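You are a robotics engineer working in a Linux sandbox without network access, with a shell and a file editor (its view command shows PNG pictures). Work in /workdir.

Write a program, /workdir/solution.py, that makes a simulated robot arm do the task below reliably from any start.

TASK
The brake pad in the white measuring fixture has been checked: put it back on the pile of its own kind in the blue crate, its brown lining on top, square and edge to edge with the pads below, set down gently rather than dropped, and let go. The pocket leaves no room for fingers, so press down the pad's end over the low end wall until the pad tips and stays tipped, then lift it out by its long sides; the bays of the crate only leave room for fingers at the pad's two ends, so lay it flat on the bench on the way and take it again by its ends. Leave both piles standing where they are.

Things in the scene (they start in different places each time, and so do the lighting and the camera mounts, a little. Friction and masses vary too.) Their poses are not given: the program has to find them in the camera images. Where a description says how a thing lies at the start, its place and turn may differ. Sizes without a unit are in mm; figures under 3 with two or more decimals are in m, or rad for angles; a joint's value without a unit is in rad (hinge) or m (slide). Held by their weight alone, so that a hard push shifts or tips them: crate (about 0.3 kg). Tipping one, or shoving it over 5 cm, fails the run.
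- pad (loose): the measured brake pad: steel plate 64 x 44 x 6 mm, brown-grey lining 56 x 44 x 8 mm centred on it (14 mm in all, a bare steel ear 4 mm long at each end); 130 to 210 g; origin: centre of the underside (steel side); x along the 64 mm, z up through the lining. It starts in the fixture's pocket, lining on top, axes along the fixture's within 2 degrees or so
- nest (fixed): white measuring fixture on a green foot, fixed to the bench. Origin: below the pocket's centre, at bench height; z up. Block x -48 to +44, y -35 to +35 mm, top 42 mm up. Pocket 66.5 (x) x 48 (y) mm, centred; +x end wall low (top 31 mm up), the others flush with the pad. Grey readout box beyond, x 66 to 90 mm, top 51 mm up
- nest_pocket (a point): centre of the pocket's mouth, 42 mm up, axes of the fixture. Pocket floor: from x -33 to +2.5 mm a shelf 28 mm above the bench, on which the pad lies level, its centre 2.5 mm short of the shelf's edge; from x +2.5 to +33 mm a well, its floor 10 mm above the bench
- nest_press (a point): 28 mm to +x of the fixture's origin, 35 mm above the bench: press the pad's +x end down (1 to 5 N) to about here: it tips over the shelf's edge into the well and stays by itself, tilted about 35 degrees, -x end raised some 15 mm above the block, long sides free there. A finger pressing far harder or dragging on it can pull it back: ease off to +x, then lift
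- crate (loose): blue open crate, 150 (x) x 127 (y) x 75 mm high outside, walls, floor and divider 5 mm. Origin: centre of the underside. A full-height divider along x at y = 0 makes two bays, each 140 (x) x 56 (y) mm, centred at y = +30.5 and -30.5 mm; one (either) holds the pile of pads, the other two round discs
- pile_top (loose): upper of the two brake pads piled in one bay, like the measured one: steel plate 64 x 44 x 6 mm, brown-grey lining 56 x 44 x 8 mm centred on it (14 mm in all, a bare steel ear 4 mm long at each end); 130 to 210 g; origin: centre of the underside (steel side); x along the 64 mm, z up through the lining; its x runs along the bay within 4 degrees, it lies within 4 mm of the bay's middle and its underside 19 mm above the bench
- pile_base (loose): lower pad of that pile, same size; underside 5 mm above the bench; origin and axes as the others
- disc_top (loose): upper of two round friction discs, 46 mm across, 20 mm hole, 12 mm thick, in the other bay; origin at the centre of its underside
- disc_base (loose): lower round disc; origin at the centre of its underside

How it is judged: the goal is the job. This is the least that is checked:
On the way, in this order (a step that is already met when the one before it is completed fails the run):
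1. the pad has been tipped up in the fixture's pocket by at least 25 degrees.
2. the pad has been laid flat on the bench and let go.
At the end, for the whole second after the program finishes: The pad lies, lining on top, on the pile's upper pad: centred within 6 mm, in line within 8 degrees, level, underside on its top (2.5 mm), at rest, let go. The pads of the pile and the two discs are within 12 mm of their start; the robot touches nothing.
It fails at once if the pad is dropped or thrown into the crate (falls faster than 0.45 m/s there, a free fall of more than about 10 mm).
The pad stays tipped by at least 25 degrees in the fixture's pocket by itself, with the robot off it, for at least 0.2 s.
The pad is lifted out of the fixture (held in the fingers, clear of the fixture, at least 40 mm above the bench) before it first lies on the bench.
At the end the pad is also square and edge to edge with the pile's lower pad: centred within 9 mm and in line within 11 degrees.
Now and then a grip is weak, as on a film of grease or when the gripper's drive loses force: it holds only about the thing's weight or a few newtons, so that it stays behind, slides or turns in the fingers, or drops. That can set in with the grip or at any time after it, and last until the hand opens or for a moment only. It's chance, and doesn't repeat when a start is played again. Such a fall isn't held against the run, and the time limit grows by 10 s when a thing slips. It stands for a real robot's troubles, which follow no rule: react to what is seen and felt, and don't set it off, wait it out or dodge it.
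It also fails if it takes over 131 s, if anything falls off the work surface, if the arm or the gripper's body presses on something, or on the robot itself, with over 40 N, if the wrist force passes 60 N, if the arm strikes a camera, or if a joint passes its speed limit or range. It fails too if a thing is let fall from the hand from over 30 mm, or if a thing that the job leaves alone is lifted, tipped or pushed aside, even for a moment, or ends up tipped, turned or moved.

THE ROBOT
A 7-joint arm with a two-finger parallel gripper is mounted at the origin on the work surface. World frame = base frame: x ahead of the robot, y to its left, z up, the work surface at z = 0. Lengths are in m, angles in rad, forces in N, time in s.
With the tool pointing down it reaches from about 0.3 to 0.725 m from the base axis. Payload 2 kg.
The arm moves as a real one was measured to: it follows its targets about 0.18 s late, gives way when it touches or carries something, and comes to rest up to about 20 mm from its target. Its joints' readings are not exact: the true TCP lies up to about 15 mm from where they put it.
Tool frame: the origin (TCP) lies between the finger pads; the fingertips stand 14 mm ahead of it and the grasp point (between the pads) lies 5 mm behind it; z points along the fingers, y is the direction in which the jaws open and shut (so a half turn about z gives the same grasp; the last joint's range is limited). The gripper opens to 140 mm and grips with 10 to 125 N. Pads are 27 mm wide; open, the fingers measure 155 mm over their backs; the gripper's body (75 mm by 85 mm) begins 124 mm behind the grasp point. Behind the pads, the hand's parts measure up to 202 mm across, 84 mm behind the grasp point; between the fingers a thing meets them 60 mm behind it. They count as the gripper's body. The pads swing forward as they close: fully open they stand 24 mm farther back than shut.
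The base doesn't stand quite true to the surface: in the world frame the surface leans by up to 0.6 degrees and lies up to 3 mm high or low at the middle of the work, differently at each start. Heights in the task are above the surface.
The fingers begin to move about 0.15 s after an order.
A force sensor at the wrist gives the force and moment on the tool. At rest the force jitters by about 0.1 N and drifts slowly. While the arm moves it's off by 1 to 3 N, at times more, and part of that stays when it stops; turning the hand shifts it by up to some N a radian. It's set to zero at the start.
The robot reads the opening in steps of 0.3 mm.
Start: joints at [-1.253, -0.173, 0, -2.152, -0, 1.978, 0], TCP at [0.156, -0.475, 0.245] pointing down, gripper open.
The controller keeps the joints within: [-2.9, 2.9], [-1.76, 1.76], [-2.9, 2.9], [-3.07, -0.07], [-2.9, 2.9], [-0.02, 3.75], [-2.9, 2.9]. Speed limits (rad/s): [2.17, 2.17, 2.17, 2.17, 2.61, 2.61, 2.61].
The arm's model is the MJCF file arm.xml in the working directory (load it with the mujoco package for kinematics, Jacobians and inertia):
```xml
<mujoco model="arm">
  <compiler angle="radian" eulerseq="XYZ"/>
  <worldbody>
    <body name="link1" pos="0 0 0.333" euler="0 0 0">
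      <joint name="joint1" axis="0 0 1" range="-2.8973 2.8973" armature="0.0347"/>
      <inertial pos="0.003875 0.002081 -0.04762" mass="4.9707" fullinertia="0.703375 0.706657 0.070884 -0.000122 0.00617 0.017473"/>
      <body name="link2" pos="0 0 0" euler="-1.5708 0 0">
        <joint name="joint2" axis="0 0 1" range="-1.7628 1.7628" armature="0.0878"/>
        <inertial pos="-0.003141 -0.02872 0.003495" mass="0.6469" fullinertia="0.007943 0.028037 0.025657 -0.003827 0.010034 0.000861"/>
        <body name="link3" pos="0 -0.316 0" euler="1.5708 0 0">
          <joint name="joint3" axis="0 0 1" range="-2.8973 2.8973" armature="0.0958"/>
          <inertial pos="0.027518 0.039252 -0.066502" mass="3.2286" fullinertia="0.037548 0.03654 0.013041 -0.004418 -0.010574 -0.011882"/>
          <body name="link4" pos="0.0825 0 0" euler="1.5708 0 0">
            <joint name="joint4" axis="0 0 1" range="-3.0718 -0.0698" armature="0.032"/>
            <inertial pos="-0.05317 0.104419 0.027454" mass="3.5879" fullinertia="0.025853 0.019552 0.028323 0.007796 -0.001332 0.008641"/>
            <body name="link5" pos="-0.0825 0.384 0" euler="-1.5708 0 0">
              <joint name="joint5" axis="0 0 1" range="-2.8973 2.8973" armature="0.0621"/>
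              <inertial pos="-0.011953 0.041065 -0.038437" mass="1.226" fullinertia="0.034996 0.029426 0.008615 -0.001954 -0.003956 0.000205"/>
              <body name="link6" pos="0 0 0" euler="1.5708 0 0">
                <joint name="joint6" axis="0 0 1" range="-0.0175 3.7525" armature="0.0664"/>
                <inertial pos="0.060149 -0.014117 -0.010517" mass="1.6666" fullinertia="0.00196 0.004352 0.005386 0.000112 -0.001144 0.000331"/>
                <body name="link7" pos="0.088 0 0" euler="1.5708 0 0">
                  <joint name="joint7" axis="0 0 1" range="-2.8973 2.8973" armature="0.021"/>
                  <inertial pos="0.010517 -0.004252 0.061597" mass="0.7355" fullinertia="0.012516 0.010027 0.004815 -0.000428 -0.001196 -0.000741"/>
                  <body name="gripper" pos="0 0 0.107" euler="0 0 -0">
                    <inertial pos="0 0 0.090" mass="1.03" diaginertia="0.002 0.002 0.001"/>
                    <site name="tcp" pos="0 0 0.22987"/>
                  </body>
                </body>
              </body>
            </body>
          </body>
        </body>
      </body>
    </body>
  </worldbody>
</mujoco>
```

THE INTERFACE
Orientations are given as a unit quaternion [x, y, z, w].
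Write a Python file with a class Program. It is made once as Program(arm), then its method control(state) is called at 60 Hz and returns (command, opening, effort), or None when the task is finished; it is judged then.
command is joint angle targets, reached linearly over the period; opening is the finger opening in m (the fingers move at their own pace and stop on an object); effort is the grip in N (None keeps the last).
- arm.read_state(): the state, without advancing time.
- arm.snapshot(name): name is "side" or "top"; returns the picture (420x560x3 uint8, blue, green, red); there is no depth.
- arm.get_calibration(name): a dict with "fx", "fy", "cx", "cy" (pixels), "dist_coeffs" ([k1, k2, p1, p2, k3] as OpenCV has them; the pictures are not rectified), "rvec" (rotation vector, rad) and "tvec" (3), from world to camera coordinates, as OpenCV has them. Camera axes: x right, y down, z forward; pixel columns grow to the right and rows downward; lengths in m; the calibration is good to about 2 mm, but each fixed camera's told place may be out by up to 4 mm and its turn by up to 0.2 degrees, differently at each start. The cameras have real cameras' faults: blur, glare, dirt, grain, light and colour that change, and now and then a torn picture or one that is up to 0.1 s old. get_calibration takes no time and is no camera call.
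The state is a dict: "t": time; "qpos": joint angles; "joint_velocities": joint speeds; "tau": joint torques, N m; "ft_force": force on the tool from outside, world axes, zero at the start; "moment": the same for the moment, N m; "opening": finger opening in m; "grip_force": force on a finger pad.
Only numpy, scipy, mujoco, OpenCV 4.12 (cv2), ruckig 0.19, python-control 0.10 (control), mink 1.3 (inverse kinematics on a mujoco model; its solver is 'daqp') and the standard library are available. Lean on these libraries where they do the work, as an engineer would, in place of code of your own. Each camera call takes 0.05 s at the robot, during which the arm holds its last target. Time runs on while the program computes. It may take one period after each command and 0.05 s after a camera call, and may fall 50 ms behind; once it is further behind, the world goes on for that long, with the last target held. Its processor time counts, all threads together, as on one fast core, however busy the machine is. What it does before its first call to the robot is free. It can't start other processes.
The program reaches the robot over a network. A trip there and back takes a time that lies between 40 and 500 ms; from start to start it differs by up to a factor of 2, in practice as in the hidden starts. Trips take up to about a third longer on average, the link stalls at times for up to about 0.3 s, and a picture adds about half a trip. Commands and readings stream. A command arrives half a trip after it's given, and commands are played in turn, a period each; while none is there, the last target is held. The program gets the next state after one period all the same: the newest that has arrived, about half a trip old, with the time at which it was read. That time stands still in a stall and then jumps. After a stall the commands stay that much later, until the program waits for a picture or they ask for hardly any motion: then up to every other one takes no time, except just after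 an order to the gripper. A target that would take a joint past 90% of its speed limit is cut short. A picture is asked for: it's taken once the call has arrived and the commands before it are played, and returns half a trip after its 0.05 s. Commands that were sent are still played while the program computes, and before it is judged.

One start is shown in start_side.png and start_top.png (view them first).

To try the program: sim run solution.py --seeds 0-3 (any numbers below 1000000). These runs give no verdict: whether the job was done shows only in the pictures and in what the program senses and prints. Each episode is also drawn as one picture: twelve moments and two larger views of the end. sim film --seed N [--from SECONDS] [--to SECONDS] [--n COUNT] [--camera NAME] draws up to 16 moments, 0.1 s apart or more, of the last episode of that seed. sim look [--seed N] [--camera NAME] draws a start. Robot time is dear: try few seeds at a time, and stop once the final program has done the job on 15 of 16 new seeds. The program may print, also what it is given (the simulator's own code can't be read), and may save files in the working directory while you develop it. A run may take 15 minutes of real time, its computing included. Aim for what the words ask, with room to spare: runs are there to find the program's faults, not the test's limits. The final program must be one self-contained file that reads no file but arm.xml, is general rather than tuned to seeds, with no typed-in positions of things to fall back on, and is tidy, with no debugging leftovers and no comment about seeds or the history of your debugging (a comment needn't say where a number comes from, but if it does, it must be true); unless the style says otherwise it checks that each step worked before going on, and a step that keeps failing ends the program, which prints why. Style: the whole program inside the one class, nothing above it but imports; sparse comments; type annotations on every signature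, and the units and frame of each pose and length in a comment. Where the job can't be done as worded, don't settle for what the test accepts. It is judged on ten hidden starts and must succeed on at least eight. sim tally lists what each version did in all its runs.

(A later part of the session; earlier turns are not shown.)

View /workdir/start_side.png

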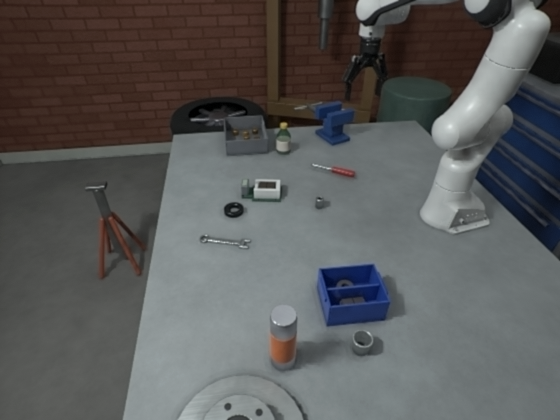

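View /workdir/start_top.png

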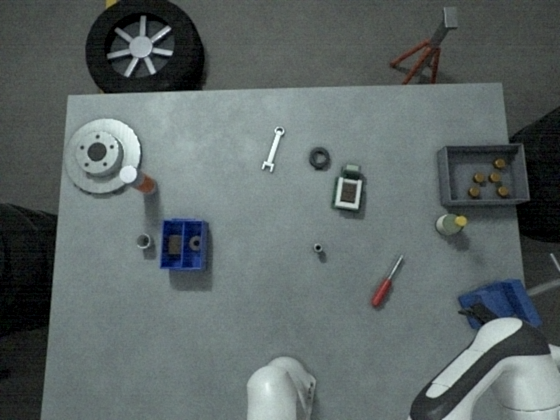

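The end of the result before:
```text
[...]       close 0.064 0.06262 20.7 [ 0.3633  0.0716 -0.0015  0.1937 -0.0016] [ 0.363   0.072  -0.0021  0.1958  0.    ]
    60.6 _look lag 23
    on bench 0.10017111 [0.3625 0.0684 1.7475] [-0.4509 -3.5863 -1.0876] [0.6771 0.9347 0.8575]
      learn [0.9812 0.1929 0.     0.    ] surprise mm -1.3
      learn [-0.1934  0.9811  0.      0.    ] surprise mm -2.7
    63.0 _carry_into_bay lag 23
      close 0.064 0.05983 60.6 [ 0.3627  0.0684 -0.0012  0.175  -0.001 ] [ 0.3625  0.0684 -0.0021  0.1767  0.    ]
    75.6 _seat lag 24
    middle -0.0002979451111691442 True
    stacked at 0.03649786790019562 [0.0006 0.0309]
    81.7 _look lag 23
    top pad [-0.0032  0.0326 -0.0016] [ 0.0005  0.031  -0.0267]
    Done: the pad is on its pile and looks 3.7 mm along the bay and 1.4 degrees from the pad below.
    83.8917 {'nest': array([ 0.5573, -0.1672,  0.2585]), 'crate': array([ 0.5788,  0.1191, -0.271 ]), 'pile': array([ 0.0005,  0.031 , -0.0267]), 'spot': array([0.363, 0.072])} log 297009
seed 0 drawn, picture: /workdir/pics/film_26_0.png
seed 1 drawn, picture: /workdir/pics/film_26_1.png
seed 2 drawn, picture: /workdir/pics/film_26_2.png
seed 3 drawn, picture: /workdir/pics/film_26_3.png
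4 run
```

```bash
cd /workdir; export OMP_NUM_THREADS=1; cat > dev/align.py <<'E'
from lab import *
keys=sys.argv[1:];n=len(keys);fig,ax=plt.subplots((n+1)//2,6,figsize=(21,3.6*((n+1)//2)),squeeze=False,width_ratios=[1,1,1.6]*2);ax=ax.reshape(-1,3)
for i,k in enumerate(keys):
    d=pickle.load(open(f'/workdir/dev/logs/{k}.pkl','rb'));P=Program(Arm(d));G=pictures(d);c=d['crate'];C=P._frame(*c)@P._frame(*d['pile'][:2]);xs=np.arange(-.05,.05,.0004)
    for j,(ims,z,col) in enumerate(((G[0],.033,'k'),(G[-1],.047,'r'))):
        p=pic(P,ims);o=ortho(P,p,C,xs,np.arange(-.012,.012,.002)+np.sign(c[1])*.005,z).mean(1);ax[i,2].plot(xs*1e3,o[:,0],col,xs*1e3,o[:,1],col+':')
        ys=np.arange(-.04,.04,.0004);o=ortho(P,p,C,xs,ys,z);Y=o[...,0];B=Y+o[...,1];R=Y+o[...,2];Gc=(Y-.114*B-.299*R)/.587
        ax[i,j].imshow(np.clip(np.dstack([R,Gc,B])*1.1,0,1),extent=(-40,40,50,-50));ax[i,j].plot([-22,22,22,-22,-22],[-28,-28,28,28,-28],'y',lw=.6);ax[i,j].plot([-30,-24],[0,0],'y');ax[i,j].set_title(k+(' before',' after')[j]);ax[i,j].axis('off')
    for x in(-28,0,28):ax[i,2].axvline(x,lw=.6)
plt.tight_layout();plt.savefig('/workdir/dev/p.png',dpi=88)
E
python dev/align.py 244916 407951 74418 297009 266654 141794; awk 'length>120' solution.py | wc -l; sed -n 1,135p solution.py | cat -s | wc -l; grep -n "# ----" solution.py
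```

View /workdir/dev/p.png

```text
4
134
145:    # ---- Arm: kinematics and tracking ----
294:    # ---- Arm: moves ----
399:    # ---- Vision ----
678:    # ---- The job ----
```

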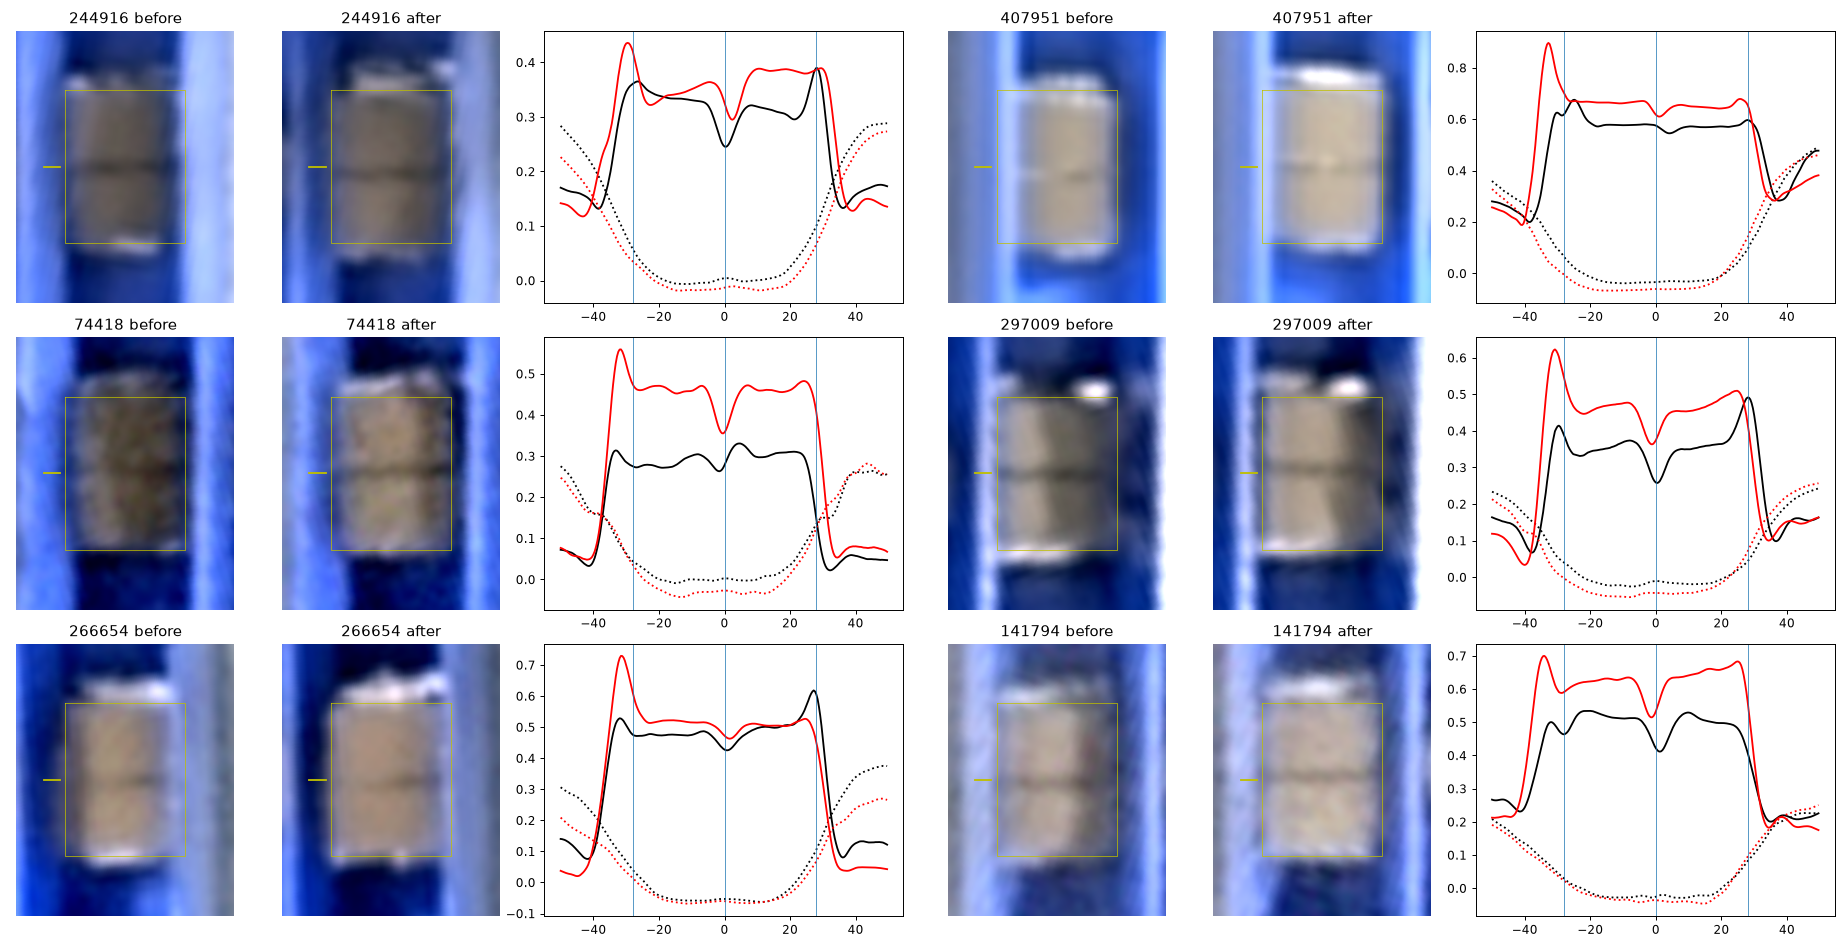

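```bash
cd /workdir; export OMP_NUM_THREADS=1; python - <<'E'
import sys;sys.path.insert(0,'dev');from ed import Ed
e=Ed()
e.rep('''        return np.mean([self._fit(window, scene, start, steps, luma_weight=weight)[0] for weight in (1, 0.15)], axis=0)
''','''        place = np.mean([self._fit(window, scene, start, steps, luma_weight=w)[0] for w in (1, 0.15)], axis=0)

        # Where the groove across the lining shows, dark or glinting, it marks the pad's middle best.
        xs = np.arange(-0.011, 0.01101, 0.00025)
        luma = self._sample(picture, crate @ self._frame(place[0], self.bay, 0, top), xs, 0.012)[..., 0].mean(axis=1)
        ridge = np.abs(luma[20:-20] - (luma[:-40] + luma[40:]) / 2)
        print("groove", round(xs[20 + ridge.argmax()] * 1e3, 1), ridge.max().round(3), place)
        if ridge.max() > 0.02 and 0 < ridge.argmax() < len(ridge) - 1:
            place[0] += xs[20 + ridge.argmax()]
        return place
''')
e.rep('''    def _outline(''','''    def _sample(self, picture: np.ndarray, frame: np.ndarray, xs: np.ndarray, half_width: float) -> np.ndarray:
        """The picture's values on a strip of a frame's x-y plane: a row for each of xs (m)."""
        points = np.array([[[x, y, 0, 1] for y in np.linspace(-half_width, half_width, 13)] for x in xs]) @ frame.T
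        return cv2.remap(picture, self._project(points[..., :3]), None, cv2.INTER_CUBIC)

    def _outline(''')
e.between("        crate, solid = self._frame","        self.bay = max(","""        solid = {}
        for bay in (-0.0305, 0.0305):
            frame = self._frame(*self.crate) @ self._frame(0, bay, 0, self.PILE_TOP)
            values = self._sample(picture, frame, np.linspace(-0.036, 0.036, 25), 0.018)
            solid[bay] = np.mean(values[..., 1] < 0.15 * values[..., 0])
""")
e.between("        face = np.array([[x, y, 0.014, 1]","        brown = red","""        face = self._sample(picture - self.first_picture, self._frame(*place, 0.014), np.linspace(-0.018, 0.018, 13), 0.012)
        _, blue, red = face.mean(axis=(0, 1))
""")
e.rep('''        self.goal = np.array(pose, dtype=float)
        self.plan.target_position = list(self.goal)
        self.plan.max_velocity = [speed] * 3 + [1.0, 0.7]
''','''        # Turning and leaning at once add up in the wrist joints, so a large lean goes slower.
        rates = [0.65, 0.5] if abs(pose[4] - self.goal[4]) > 0.8 else [1.0, 0.7]
        self.goal = np.array(pose, dtype=float)
        self.plan.target_position = list(self.goal)
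        self.plan.max_velocity = [speed] * 3 + rates
''')
e.rep("MAX_STEP = 0.85","MAX_STEP = 0.8")
e.rep('''            self.aligned = True
        return where, seen
''','''            self.aligned = True
        return where, np.r_[seen[:2], place[2]]
''')
e.save()
E
cat > dev/lab6.py <<'E'
from lab import *
import glob
np.set_printoptions(precision=4,suppress=True,linewidth=200)
for f in sorted(glob.glob('dev/logs/*.pkl')):
    d=pickle.load(open(f,'rb'));P=Program(Arm(d));G=pictures(d);a=pic(P,G[0]);print('==',f);P.crate=P._find_crate(a);P.pile=P._find_pile(a);p=P._find_in_crate(pic(P,G[-1]));print('     diff',((p-P.pile)*[1e3,1e3,57]).round(1))
E
python dev/lab6.py | grep -v "top pad"
```

```text
== dev/logs/140264.pkl
groove 2.8 0.039 [ 0.0074 -0.0323  0.0888]
groove 1.5 0.047 [ 0.0038 -0.0319  0.0311]
     diff [-4.9  0.  -0.2]
== dev/logs/141794.pkl
groove 1.5 0.09 [ 0.0037 -0.0367  0.0241]
groove 0.3 0.111 [ 0.0022 -0.037   0.0089]
     diff [-2.8 -4.  -0.3]
== dev/logs/148068.pkl
groove 3.0 0.033 [-0.0047 -0.0296  0.0479]
groove -1.7 0.008 [-0.015  -0.0303  0.0226]
     diff [-13.4  -0.5  -0.3]
== dev/logs/244916.pkl
groove 0.3 0.068 [-0.0028  0.0321  0.0786]
groove 1.5 0.069 [-0.0018  0.0292  0.1048]
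     diff [ 2.2 -2.6  4. ]
== dev/logs/248913.pkl
groove 0.8 0.058 [-0.0012 -0.0289  0.0178]
groove 6.0 0.048 [-0.0087 -0.0304  0.0933]
     diff [-8.3 -1.1  4.7]
== dev/logs/266654.pkl
groove 1.0 0.061 [-0.0025  0.0329  0.009 ]
groove 1.3 0.054 [-0.0026  0.0306  0.0031]
     diff [ 0.1 -1.9 -0.1]
== dev/logs/297009.pkl
groove 0.3 0.103 [ 0.0005  0.0311 -0.0444]
groove 0.8 0.102 [-0.0017  0.0323 -0.0045]
     diff [-1.7  1.3  1.3]
== dev/logs/407951.pkl
groove 5.5 0.02 [-0.0034 -0.0313 -0.0295]
groove 2.5 0.041 [-0.01   -0.0296 -0.0087]
     diff [-9.6  1.5  0.5]
== dev/logs/601333.pkl
groove -1.0 0.092 [-0.0022 -0.0319  0.0116]
groove -0.5 0.117 [-0.0035 -0.0311 -0.001 ]
     diff [-0.8  0.5 -0.5]
== dev/logs/74418.pkl
groove -0.7 0.045 [ 0.0032 -0.0312 -0.0026]
groove 1.3 0.106 [ 0.0013 -0.0307  0.0121]
     diff [0.1 0.4 0.8]
```

```bash
cd /workdir; export OMP_NUM_THREADS=1; python - <<'E'
import sys;sys.path.insert(0,'dev');from ed import Ed
e=Ed()
e.between("    def _fit_top_pad(","        place = np.mean([self._fit(window",'''    def _fit_top_pad(self, picture: np.ndarray, pads: int) -> np.ndarray:
        """Place in the crate's frame of the top one of so many piled pads.

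        Shadows mislead the brightness and reflections the colour, so two weightings are averaged.
        """
        crate = self._frame(*self.crate)
        levels = 0.005 + 0.014 * np.arange(pads)
        top = levels[-1] + 0.014

        def scene(place: np.ndarray) -> list:
            return [(crate, self.CRATE)] + [(crate @ self._frame(*place, z), self.PAD) for z in levels]

        window = self._window(picture, crate @ self._frame(0, self.bay, 0, top), (-54, 54, -28, 28, 0, 0), 3)
        steps = (0.001, 0.001, 0.02)
        starts = [(x, self.bay, 0) for x in np.arange(-0.024, 0.025, 0.003)]
        start = max(starts, key=lambda at: self._fit(window, scene, at, steps, 0)[1][1:].sum())
''')
e.rep("self._fit_top_pad(picture, [self.pile] * 2, self.pile[0] + np.arange(-0.03, 0.031, 0.003))","self._fit_top_pad(picture, 3)")
e.rep("self._fit_top_pad(picture, [], np.arange(-0.012, 0.013, 0.003))","self._fit_top_pad(picture, 2)")
e.save()
E
python dev/lab6.py | grep -v "top pad"
```

```text
== dev/logs/140264.pkl
groove 2.8 0.039 [ 0.0074 -0.0323  0.0888]
groove 0.3 0.047 [ 0.0048 -0.0319  0.0411]
     diff [-5.1  0.   0.3]
== dev/logs/141794.pkl
groove 1.5 0.09 [ 0.0037 -0.0367  0.0241]
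groove 0.0 0.111 [ 0.0024 -0.034  -0.0015]
     diff [-2.8 -1.  -0.9]
== dev/logs/148068.pkl
groove 3.0 0.033 [-0.0047 -0.0296  0.0479]
groove 4.5 0.015 [-0.0092 -0.0299  0.0139]
     diff [-7.6 -0.1 -0.8]
== dev/logs/244916.pkl
groove 0.3 0.068 [-0.0028  0.0321  0.0786]
groove 2.3 0.069 [-0.0025  0.0289  0.0896]
     diff [ 2.4 -2.9  3.1]
== dev/logs/248913.pkl
groove 0.5 0.058 [-0.0011 -0.0288  0.0137]
groove 1.3 0.067 [-0.0025 -0.0303  0.0725]
     diff [-0.7 -1.1  3.7]
== dev/logs/266654.pkl
groove 1.0 0.061 [-0.0025  0.0329  0.009 ]
groove 2.3 0.054 [-0.0035  0.0306  0.003 ]
     diff [ 0.2 -1.8 -0.1]
== dev/logs/297009.pkl
groove 0.3 0.103 [ 0.0005  0.0311 -0.0444]
groove 0.3 0.102 [-0.0013  0.0311  0.022 ]
     diff [-1.8  0.1  2.8]
== dev/logs/407951.pkl
groove 5.5 0.02 [-0.0034 -0.0313 -0.0295]
groove 3.5 0.055 [-0.0059 -0.0297 -0.06  ]
     diff [-4.4  1.4 -2.4]
== dev/logs/601333.pkl
groove -1.0 0.092 [-0.0022 -0.0319  0.0116]
groove 0.0 0.117 [-0.0041 -0.0311 -0.0035]
     diff [-0.9  0.5 -0.6]
== dev/logs/74418.pkl
groove 1.3 0.045 [ 0.0013 -0.0311 -0.0132]
groove 1.5 0.106 [ 0.0009 -0.0307  0.017 ]
     diff [-0.2  0.3  1.4]
```

```bash
cd /workdir; export OMP_NUM_THREADS=1; python - <<'E'
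import sys;sys.path.insert(0,'dev');from ed import Ed
e=Ed()
e.between("        ridge = np.abs(luma[20:-20]","        return place\n",'''        ridge = (luma[20:-20] - (luma[:-40] + luma[40:]) / 2) ** 2
        print("groove", round(xs[20:-20] @ ridge**1.5 / (ridge**1.5).sum() * 1e3, 1), np.sqrt(ridge.max()).round(3), place)
        place[0] += np.average(xs[20:-20], weights=ridge**1.5 + 1e-12) * ridge.max() / (ridge.max() + 0.015**2)
''')
e.save()
E
python dev/lab6.py | grep -v "top pad" | paste - - - - | sed 's/\[[^]]*\]//;s/\[[^]]*\]//'
```

```text
== dev/logs/140264.pkl	groove 1.5 0.039 	groove 2.1 0.047 	     diff [-2.   0.   0.3]
== dev/logs/141794.pkl	groove 0.9 0.09 	groove -0.1 0.111 	     diff [-2.3 -1.  -0.9]
== dev/logs/148068.pkl	groove 2.3 0.033 	groove 3.6 0.015 	     diff [-4.6 -0.1 -0.8]
== dev/logs/244916.pkl	groove 0.1 0.068 	groove 1.6 0.069 	     diff [ 1.8 -2.9  3.1]
== dev/logs/248913.pkl	groove 0.4 0.058 	groove 1.0 0.067 	     diff [-0.9 -1.1  3.7]
== dev/logs/266654.pkl	groove 0.3 0.061 	groove 1.6 0.054 	     diff [ 0.2 -1.8 -0.1]
== dev/logs/297009.pkl	groove 0.1 0.103 	groove -0.0 0.102 	     diff [-1.9  0.1  2.8]
== dev/logs/407951.pkl	groove 3.2 0.02 	groove 2.1 0.055 	     diff [-2.5  1.4 -2.4]
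== dev/logs/601333.pkl	groove -0.7 0.092 	groove -0.0 0.117 	     diff [-1.2  0.5 -0.6]
== dev/logs/74418.pkl	groove 0.6 0.045 	groove 1.1 0.106 	     diff [0.1 0.3 1.4]
```

```bash
cd /workdir; export OMP_NUM_THREADS=1; python - <<'E'
import sys,re;sys.path.insert(0,'dev');from ed import Ed
e=Ed()
e.rep('        print("early", (yield from self._lower(pose)))\n','        yield from self._lower(pose)\n')
e.s=re.sub(r'^ +print\("(groove|top pad|on bench|bench|nest|early|middle|stacked at)".*\n','',e.s,flags=re.M)
e.save()
w=Ed('/workdir/dev/wrap.py')
w.rep("    def control(s, st):",'''    def _probe(s, d, reach, speed, force=2.0):
        r = yield from super()._probe(d, reach, speed, force)
        if s.phase in ('_seat', '_carry_into_bay', '_retake_in_bay'): print('  probe', r is not None, 'y-bay %.1f x-pile %.1f z %.1f' % tuple(1e3 * np.r_[s._in_crate(s._hand())[1] - s.bay, s._in_crate(s._hand())[0] - s.pile[0], s._hand()[2]]))
        return r
    def _lower(s, pose):
        r = yield from super()._lower(pose); print('  early', round(r * 1e3, 1)); return r
    def _search(s, near):
        r = yield from super()._search(near); print('  found', r); return r
    def control(s, st):''')
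w.rep("print('  close', w, s.state['opening'], round(s.state['grip_force'], 1), s._hand(), s.goal)","print('  close', w, s.state['opening'], round(s.state['grip_force'], 1), ((s._hand() - s.goal)[:3] * 1e3).round(1))")
w.save()
E
grep -n "print(" solution.py
mkdir -p dev/many; cat > dev/grab2.py <<'E'
import pickle
class Program:
    def __init__(s, arm): s.arm=arm
    def control(s, st):
        a=s.arm;d={'cal':{'top':a.get_calibration('top')},'img':{'top':[a.snapshot('top') for _ in range(3)]}}
        pickle.dump(d,open('/workdir/dev/many/%d.pkl'%int(abs(d['cal']['top']['tvec'][0])*1e7),'wb'))
E
sim run dev/grab2.py --seeds 100-129 | tail -3
cat > dev/many.py <<'E'
from off import *
import glob
ims=[]
for f in sorted(glob.glob('dev/many/*.pkl')):
    d=pickle.load(open(f,'rb'));P=Program(Arm(d));P._picture=(lambda g:lambda n=3:g(3))(P._picture);t=time.time()
    im=np.median(d['img']['top'],0);im=np.clip(im*140/np.median(im[100:300,150:400]),0,255).astype(np.uint8)
    try:P._survey()
    except Exception as e:print(f,'FAIL',repr(e));ims.append(cv2.resize(im[100:340,100:460],(378,252)));continue
    print(f[9:],P.nest,P.crate,((P.pile-[0,P.bay,0])*[1e3,1e3,57]).round(1),P.spot,'room %.3f'%P._room_at(P.spot),'dist %.2f'%np.linalg.norm(P.spot-P.crate[:2]),round(time.time()-t,1))
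    im=cv2.resize(im,None,fx=2,fy=2,interpolation=cv2.INTER_CUBIC)
    def box(F,b,c):cv2.polylines(im,[P._outline(F,b)*2],True,c,1)
    box(P._frame(*P.nest),(66,90,-26,26,51,51),(0,0,255));box(P._frame(*P.nest),(-28,28,-22,22,42,42),(0,255,255));box(P._frame(*P.crate)@P._frame(*P.pile),(-32,32,-22,22,33,33),(0,255,255));box(P._frame(*P.spot),(-50,50,-50,50,0,0),(0,255,0))
    ims.append(cv2.resize(im[220:680,230:920],(378*5//4,252*5//4),interpolation=cv2.INTER_AREA))
ims=[cv2.resize(i,(472,315)) for i in ims]
while len(ims)%16:ims.append(ims[0]*0)
for n in range(len(ims)//16):cv2.imwrite(f'dev/m{n}.png',np.vstack([np.hstack(ims[16*n+i:16*n+i+4]) for i in range(0,16,4)]))
E
python dev/many.py
```

```text
141:            print(f"Stopped at {state['t']:.1f} s: {reason}")
968:            print(f"The pad looks {report}; setting it again.")
972:        print(f"Done: the pad is on its pile and looks {report}.")
1066:                print(f"At {self.state['t']:.1f} s {reason}; looking for the pad.")
seed 129: ran (2.75 s)
  peaks (forces smoothed over 0.04 s; joint_speed as a share of its limit): {'wrist_N': 0.06, 'joint_speed': 0.0}
30 run
125063.pkl [ 0.5789  0.2423 -0.2822] [ 0.4657 -0.2924  0.3134] [-2.7  0.3 -0.7] [ 0.489 -0.102] room 0.090 dist 0.19 2.6
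133446.pkl [ 0.5316  0.3125 -0.3712] [ 0.5586 -0.1909 -0.1842] [-0.5 -0.4 -0.6] [ 0.594 -0.021] room 0.090 dist 0.17 2.0
144514.pkl [ 0.5437  0.2608 -0.4716] [ 0.5754 -0.1419 -0.3861] [-4.8  0.7 -1.2] [ 0.42 -0.03] room 0.090 dist 0.19 2.5
15204.pkl [0.4253 0.2243 0.2379] [ 0.4467 -0.2737 -0.2587] [ 7.7 -1.3  0.8] [ 0.519 -0.108] room 0.091 dist 0.18 2.0
dev/many/156539.pkl FAIL Failed('cannot see the fixture with the pad in it')
160934.pkl [ 0.4806 -0.2618 -0.187 ] [ 0.6109  0.1404 -0.1116] [-2.9 -1.3  1.3] [ 0.6   -0.033] room 0.090 dist 0.17 2.0
172454.pkl [ 0.6017  0.2229 -0.1967] [ 0.4997 -0.2488 -0.0974] [1.7 2.5 0.7] [ 0.534 -0.057] room 0.090 dist 0.19 2.1
209952.pkl [ 0.4921  0.186  -0.2913] [ 0.446  -0.2094 -0.1837] [-7.6 -0.8 -0.6] [ 0.48  -0.039] room 0.090 dist 0.17 2.0
222667.pkl [0.4126 0.3153 0.4336] [ 0.4163 -0.1874  0.0416] [ 2.5  1.4 -0.3] [ 0.468 -0.009] room 0.090 dist 0.19 2.4
222677.pkl [ 0.538  -0.1998  0.0566] [0.5823 0.2089 0.2687] [-5.   1.   0.3] [0.597 0.033] room 0.090 dist 0.18 2.3
245108.pkl [ 0.5163  0.1829 -0.2222] [ 0.6152 -0.2461 -0.071 ] [2.1 2.5 1.4] [ 0.435 -0.174] room 0.090 dist 0.19 2.2
246596.pkl [ 0.5524  0.2574 -0.2225] [ 0.6129 -0.1645 -0.3417] [ 3.3 -2.5 -0.1] [ 0.465 -0.03 ] room 0.090 dist 0.20 3.7
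264871.pkl [ 0.5548 -0.2852 -0.0951] [ 0.4688  0.1992 -0.0613] [-0.1  1.7 -0.8] [0.468 0.024] room 0.090 dist 0.18 3.0
272684.pkl [ 0.5598  0.1396 -0.0069] [ 0.5147 -0.3435  0.384 ] [-0.5  0.7 -0.6] [ 0.456 -0.18 ] room 0.090 dist 0.17 2.1
279997.pkl [ 0.4485  0.0758 -0.1686] [ 0.6101 -0.2115  0.391 ] [ 1.2  1.7 -0.7] [ 0.474 -0.078] room 0.091 dist 0.19 3.4
294403.pkl [ 0.6557  0.0973 -0.3255] [ 0.5684 -0.1747  0.292 ] [-9.4 -1.3  0.4] [ 0.516 -0.009] room 0.090 dist 0.17 2.4
308148.pkl [ 0.6167 -0.1709  0.4455] [0.5401 0.2216 0.1685] [ 0.3  1.1 -1.1] [0.573 0.051] room 0.090 dist 0.17 2.2
32706.pkl [ 0.4303 -0.1887  0.0832] [0.4367 0.1286 0.0047] [-2.5  1.1  2. ] [ 0.498 -0.045] room 0.090 dist 0.18 2.0
357776.pkl [ 0.5579  0.1314 -0.6257] [ 0.5848 -0.2838  0.0415] [-4.5  2.5  1.6] [ 0.561 -0.087] room 0.090 dist 0.20 2.0
373646.pkl [0.4508 0.2788 0.8276] [ 0.4018 -0.3056  0.2428] [-2.6 -1.6  1.2] [ 0.582 -0.261] room 0.091 dist 0.19 2.7
384488.pkl [ 0.4288 -0.2292  0.12  ] [0.4395 0.2588 0.0139] [-5.3 -0.4  2. ] [0.552 0.072] room 0.091 dist 0.22 2.7
392393.pkl [ 0.6237 -0.1921  0.0106] [ 0.5029  0.1909 -0.2385] [-2.5 -2.4 -0.4] [0.426 0.006] room 0.090 dist 0.20 2.8
403224.pkl [ 0.4983 -0.2457 -0.3823] [0.6308 0.163  0.3442] [ 4.2 -2.5 -1. ] [0.456 0.102] room 0.090 dist 0.19 3.0
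423994.pkl [ 0.5611 -0.2821 -0.4174] [ 0.4668  0.2987 -0.1016] [-3.8  1.7  0. ] [0.45  0.126] room 0.090 dist 0.17 1.8
452372.pkl [ 0.4497  0.2751 -0.2443] [ 0.5685 -0.3147  0.3289] [ 0.9 -0.4  2. ] [ 0.513 -0.15 ] room 0.090 dist 0.17 2.2
57361.pkl [0.6421 0.237  0.2738] [ 0.4757 -0.1357 -0.2418] [-0.4  2.5  0.8] [0.504 0.066] room 0.090 dist 0.20 3.1
dev/many/60604.pkl FAIL Failed('cannot see the fixture with the pad in it')
63451.pkl [ 0.5019 -0.2533  0.2906] [0.4156 0.2473 0.1297] [ 2.8  0.6 -1.1] [0.417 0.063] room 0.090 dist 0.18 2.7
87410.pkl [ 0.4583 -0.169   0.016 ] [0.4592 0.0825 0.1369] [ 3.3 -0.1  2. ] [ 0.6   -0.054] room 0.082 dist 0.20 2.6
93631.pkl [ 0.5944  0.1307 -0.0285] [ 0.4213 -0.2325 -0.0936] [-5.   2.   1.7] [ 0.441 -0.06 ] room 0.090 dist 0.17 1.7
```

View /workdir/dev/m0.png

View /workdir/dev/m1.png

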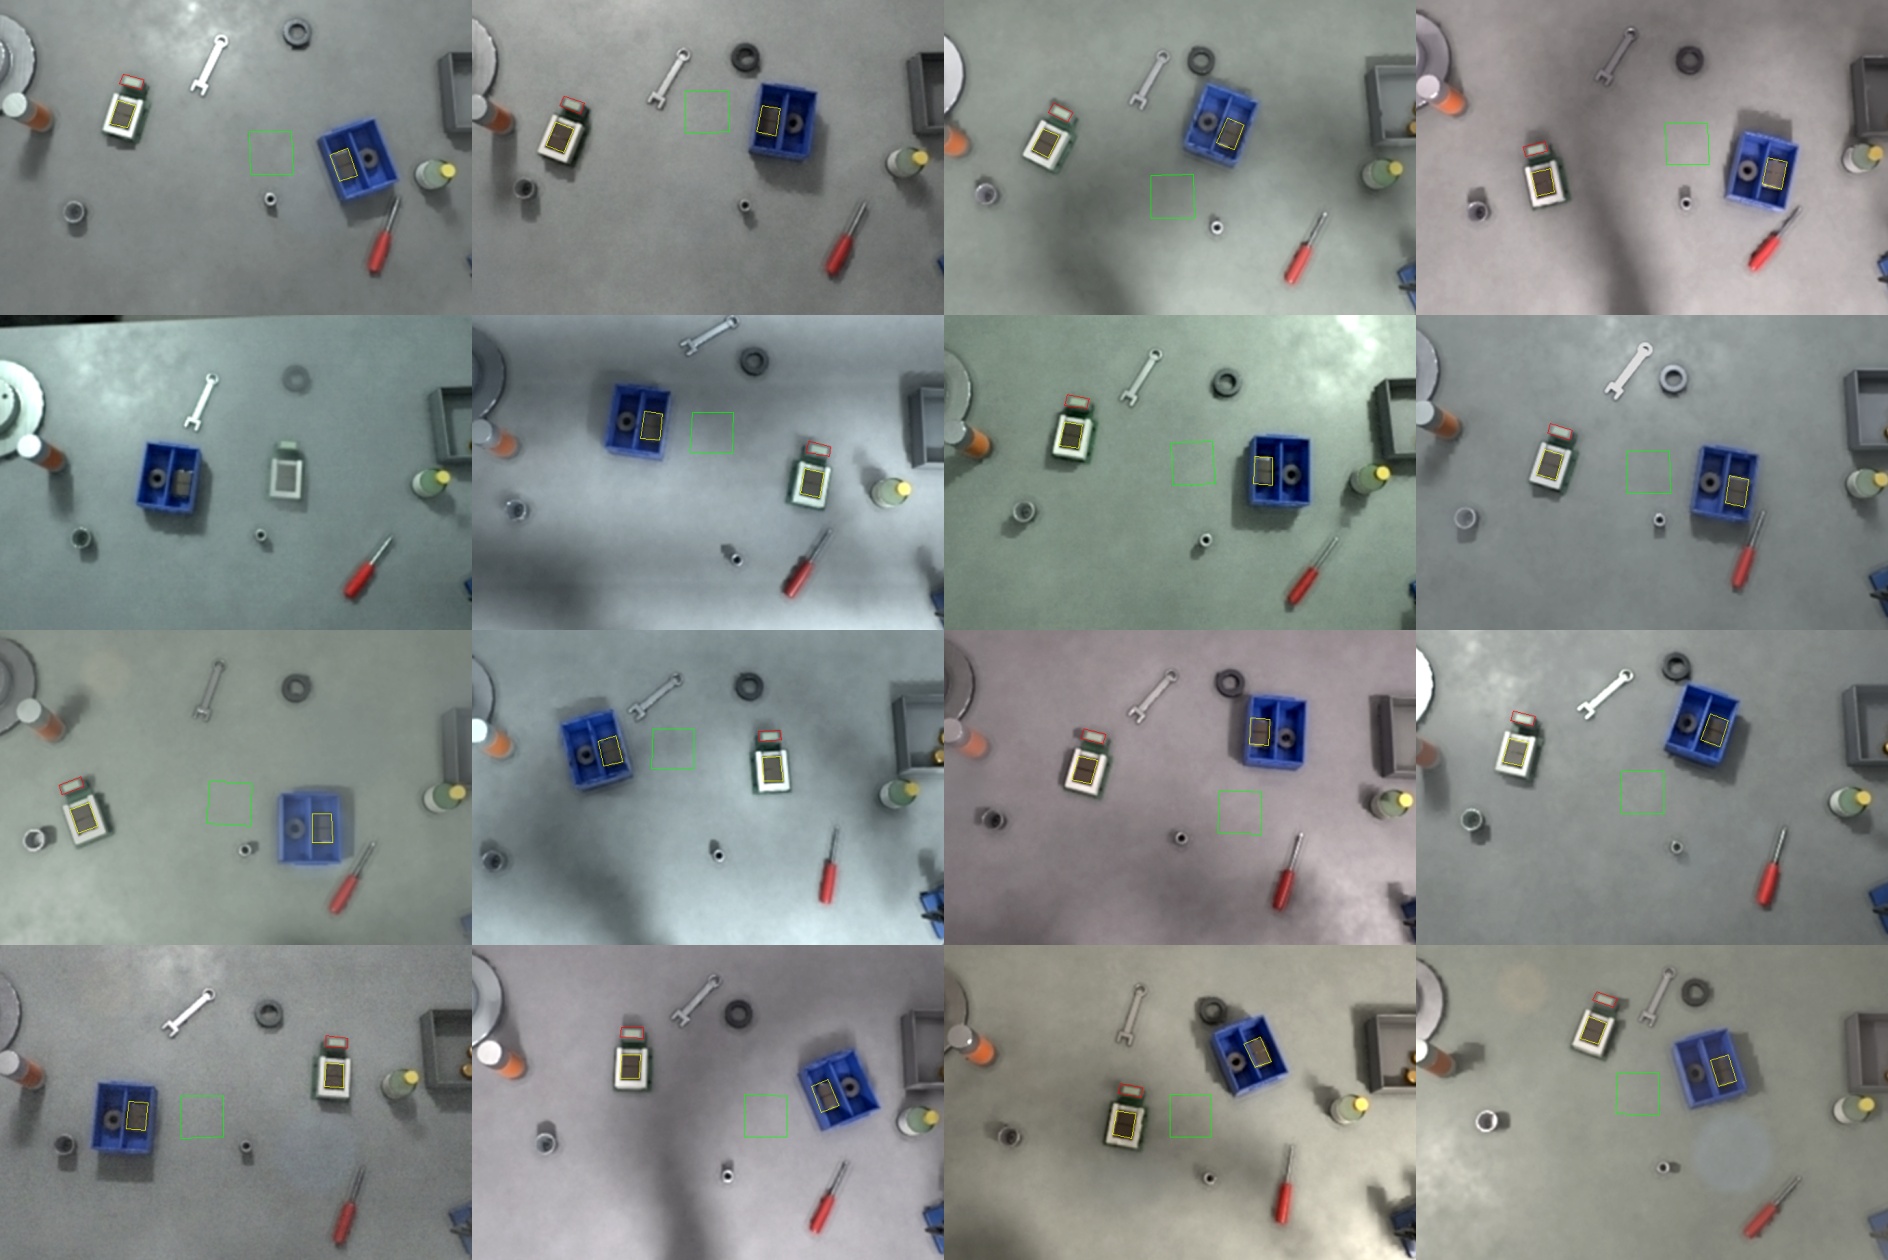

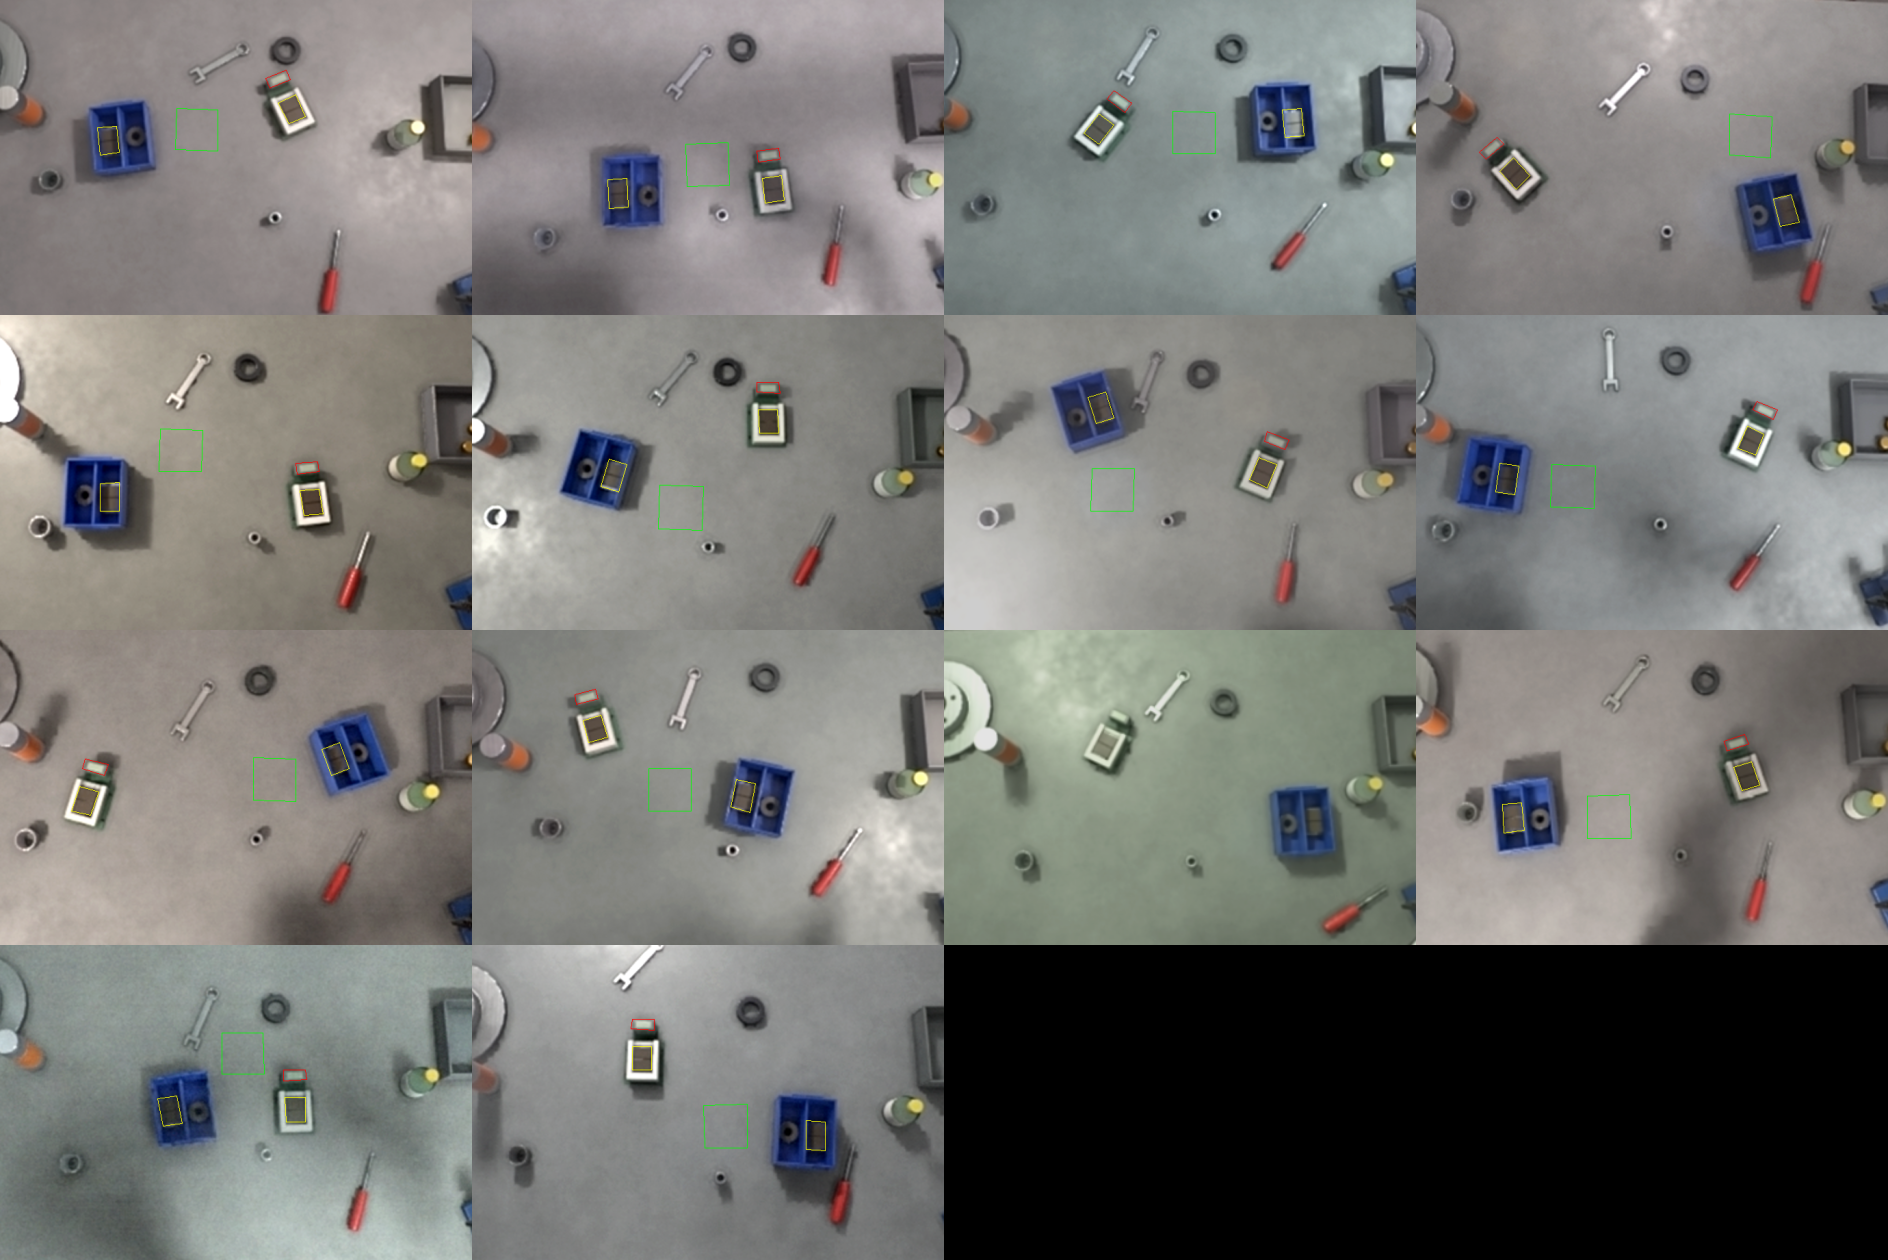

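```bash
cd /workdir; export OMP_NUM_THREADS=1; python - <<'E'
import sys;sys.path.insert(0,'dev');from ed import Ed
e=Ed()
e.rep("promise[np.linalg.norm(self.grid - self.crate[:2], axis=-1) < 0.12] = 0","promise[(np.linalg.norm(self.grid - self.crate[:2], axis=-1) < 0.12) | ~self.in_reach] = -1")
e.rep("        self.grid = grid\n","        self.grid = grid\n        self.in_reach = np.abs(np.linalg.norm(grid, axis=-1) - 0.52) < 0.23\n")
e.rep("cv2.GaussianBlur(blue, (0, 0), 14), np.pi)","cv2.GaussianBlur(blue, (0, 0), 14) * self.in_reach, np.pi)")
e.save()
E
cat > dev/many2.py <<'E'
from off import *
import glob
for f in sorted(glob.glob('dev/many/*.pkl'))+sorted(glob.glob('dev/data/s*.pkl')):
    d=pickle.load(open(f,'rb'));P=Program(Arm(d));pic=P._picture();M=[];Fs=[];m0=P._match;f0=P._fit
    def m(*a):r=m0(*a);M.append(r);return r
    def ft(*a,**k):r=f0(*a,**k);Fs.append(r[1]);return r
    P._match=m;P._fit=ft;P.crate=P._find_crate(pic)
    try:P.nest=P._find_nest(pic)
    except Exception as e:print('FAIL',M[1][:3])
    sm=P._sample;S=[]
    P._sample=lambda *a:(S.append(sm(*a)),S[-1])[1];P._fit=f0;P._find_pile(pic)
    print(f[-10:].rjust(10),'crate dir %.2f %.2f'%(Fs[0].sum(),Fs[1].sum()),'fit %.2f'%Fs[2][1],'| nest match',[round(x[0],2) for x in M[1][:2]],'dir',[round(float(x[0]+.3*x[2]),2) for x in Fs[3:-1]],'fit %.2f'%Fs[-1][0],'| bay',[round(float(np.mean(v[...,1]<.15*v[...,0])),2) for v in S[:2]],[round(float(np.mean(v[...,1])),2) for v in S[:2]])
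E
python dev/many2.py
```

```text
125063.pkl crate dir 2.77 2.04 fit 0.94 | nest match [0.81, 0.54] dir [0.89, 1.17] fit 0.95 | bay [0.19, 0.56] [0.21, 0.08]
133446.pkl crate dir 2.85 2.15 fit 0.98 | nest match [0.85, 0.5] dir [0.8, 1.14] fit 0.92 | bay [0.13, 0.61] [0.17, 0.04]
144514.pkl crate dir 2.65 2.10 fit 0.96 | nest match [0.87, 0.5] dir [0.95, 1.23] fit 0.96 | bay [0.7, 0.24] [0.08, 0.22]
/15204.pkl crate dir 2.67 2.07 fit 0.95 | nest match [0.83, 0.51] dir [1.19, 0.79] fit 0.93 | bay [0.74, 0.35] [0.04, 0.17]
FAIL [(0.557205855846405, array([0.3727, 0.3506, 0.3927])), (0.4312343895435333, array([ 0.573 , -0.141 ,  1.5708])), (0.4119916558265686, array([0.3522, 0.3384, 2.2253]))]
156539.pkl crate dir 2.79 2.29 fit 0.98 | nest match [0.56, 0.43] dir [0.87, 0.84] fit 0.73 | bay [0.65, 0.26] [0.04, 0.18]
160934.pkl crate dir 2.87 2.34 fit 0.98 | nest match [0.83, 0.48] dir [0.74, 1.19] fit 0.94 | bay [0.64, 0.24] [0.04, 0.13]
172454.pkl crate dir 2.67 2.14 fit 0.96 | nest match [0.8, 0.47] dir [0.86, 1.15] fit 0.92 | bay [0.13, 0.57] [0.2, 0.06]
209952.pkl crate dir 2.74 2.04 fit 0.95 | nest match [0.82, 0.46] dir [0.82, 1.15] fit 0.92 | bay [0.76, 0.37] [0.04, 0.14]
222667.pkl crate dir 2.76 2.01 fit 0.97 | nest match [0.83, 0.45] dir [1.19, 0.74] fit 0.93 | bay [0.32, 0.0] [0.14, 0.22]
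222677.pkl crate dir 2.82 2.32 fit 0.97 | nest match [0.79, 0.44] dir [1.17, 0.83] fit 0.95 | bay [0.59, 0.06] [0.08, 0.21]
245108.pkl crate dir 2.73 2.22 fit 0.97 | nest match [0.83, 0.53] dir [0.88, 1.2] fit 0.94 | bay [0.14, 0.61] [0.23, 0.05]
246596.pkl crate dir 2.65 1.80 fit 0.96 | nest match [0.78, 0.51] dir [0.81, 1.16] fit 0.91 | bay [0.61, 0.09] [0.05, 0.22]
264871.pkl crate dir 2.75 2.25 fit 0.94 | nest match [0.85, 0.53] dir [0.9, 1.15] fit 0.95 | bay [0.72, 0.38] [0.02, 0.13]
272684.pkl crate dir 2.79 2.17 fit 0.97 | nest match [0.83, 0.42] dir [1.21, 0.82] fit 0.93 | bay [0.2, 0.51] [0.22, 0.08]
279997.pkl crate dir 2.81 2.13 fit 0.96 | nest match [0.87, 0.55] dir [0.88, 1.21] fit 0.95 | bay [0.57, 0.3] [0.08, 0.18]
294403.pkl crate dir 2.79 2.07 fit 0.97 | nest match [0.82, 0.47] dir [0.87, 1.23] fit 0.96 | bay [0.58, 0.32] [0.07, 0.13]
308148.pkl crate dir 2.82 2.15 fit 0.99 | nest match [0.81, 0.54] dir [1.22, 0.84] fit 0.96 | bay [0.16, 0.57] [0.17, 0.06]
/32706.pkl crate dir 2.79 2.08 fit 0.95 | nest match [0.85, 0.52] dir [1.17, 0.78] fit 0.93 | bay [0.22, 0.61] [0.21, 0.07]
357776.pkl crate dir 2.71 1.91 fit 0.97 | nest match [0.86, 0.53] dir [0.9, 1.16] fit 0.93 | bay [0.69, 0.22] [0.08, 0.18]
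373646.pkl crate dir 2.76 1.92 fit 0.92 | nest match [0.83, 0.45] dir [1.2, 0.95] fit 0.95 | bay [0.61, 0.06] [0.05, 0.18]
384488.pkl crate dir 2.62 2.07 fit 0.97 | nest match [0.85, 0.51] dir [1.15, 0.98] fit 0.92 | bay [0.56, 0.02] [0.08, 0.23]
392393.pkl crate dir 2.76 2.12 fit 0.97 | nest match [0.85, 0.49] dir [1.2, 0.88] fit 0.94 | bay [0.66, 0.2] [0.06, 0.18]
403224.pkl crate dir 2.86 2.20 fit 0.98 | nest match [0.82, 0.52] dir [0.86, 1.19] fit 0.94 | bay [0.74, 0.29] [0.03, 0.12]
423994.pkl crate dir 2.84 2.23 fit 0.99 | nest match [0.83, 0.46] dir [0.87, 1.23] fit 0.95 | bay [0.43, 0.06] [0.09, 0.22]
452372.pkl crate dir 2.79 2.20 fit 0.98 | nest match [0.81, 0.53] dir [0.77, 1.18] fit 0.92 | bay [0.1, 0.46] [0.23, 0.1]
/57361.pkl crate dir 2.67 2.10 fit 0.93 | nest match [0.84, 0.55] dir [1.2, 0.98] fit 0.94 | bay [0.24, 0.77] [0.16, 0.03]
/60604.pkl crate dir 2.78 2.00 fit 0.96 | nest match [0.72, 0.47] dir [0.72, 1.15] fit 0.90 | bay [0.57, 0.09] [0.06, 0.18]
/63451.pkl crate dir 2.65 2.04 fit 0.90 | nest match [0.85, 0.55] dir [1.18, 0.77] fit 0.94 | bay [0.37, 0.7] [0.17, 0.03]
/87410.pkl crate dir 2.73 2.14 fit 0.93 | nest match [0.83, 0.42] dir [1.12, 0.68] fit 0.93 | bay [0.12, 0.57] [0.21, 0.06]
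/93631.pkl crate dir 2.83 1.96 fit 0.98 | nest match [0.78, 0.53] dir [1.15, 0.92] fit 0.95 | bay [0.51, 0.22] [0.06, 0.16]
ata/s0.pkl crate dir 2.87 2.32 fit 0.99 | nest match [0.8, 0.54] dir [0.91, 1.11] fit 0.93 | bay [0.06, 0.45] [0.19, 0.08]
ata/s1.pkl crate dir 2.69 2.21 fit 0.96 | nest match [0.8, 0.47] dir [1.17, 0.87] fit 0.90 | bay [0.54, 0.21] [0.1, 0.23]
ata/s2.pkl crate dir 2.80 1.94 fit 0.98 | nest match [0.81, 0.55] dir [0.82, 1.2] fit 0.93 | bay [0.52, 0.05] [0.05, 0.15]
ata/s3.pkl crate dir 2.76 2.13 fit 0.97 | nest match [0.86, 0.45] dir [1.14, 0.86] fit 0.92 | bay [0.22, 0.66] [0.14, 0.03]
ata/s4.pkl crate dir 2.78 2.24 fit 0.96 | nest match [0.86, 0.52] dir [1.21, 0.87] fit 0.94 | bay [0.75, 0.36] [0.03, 0.16]
ata/s5.pkl crate dir 2.85 2.12 fit 0.99 | nest match [0.83, 0.51] dir [1.16, 0.75] fit 0.92 | bay [0.54, 0.13] [0.07, 0.17]
ata/s6.pkl crate dir 2.80 2.22 fit 0.97 | nest match [0.82, 0.52] dir [1.21, 0.81] fit 0.94 | bay [0.59, 0.06] [0.06, 0.16]
ata/s7.pkl crate dir 2.82 2.07 fit 0.98 | nest match [0.84, 0.53] dir [1.19, 0.85] fit 0.96 | bay [0.56, 0.13] [0.05, 0.18]
ata/s8.pkl crate dir 2.77 2.26 fit 0.97 | nest match [0.81, 0.45] dir [1.13, 0.87] fit 0.93 | bay [0.23, 0.57] [0.18, 0.06]
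ata/s9.pkl crate dir 2.80 2.20 fit 0.97 | nest match [0.84, 0.48] dir [1.15, 0.78] fit 0.92 | bay [0.69, 0.34] [0.04, 0.12]
```

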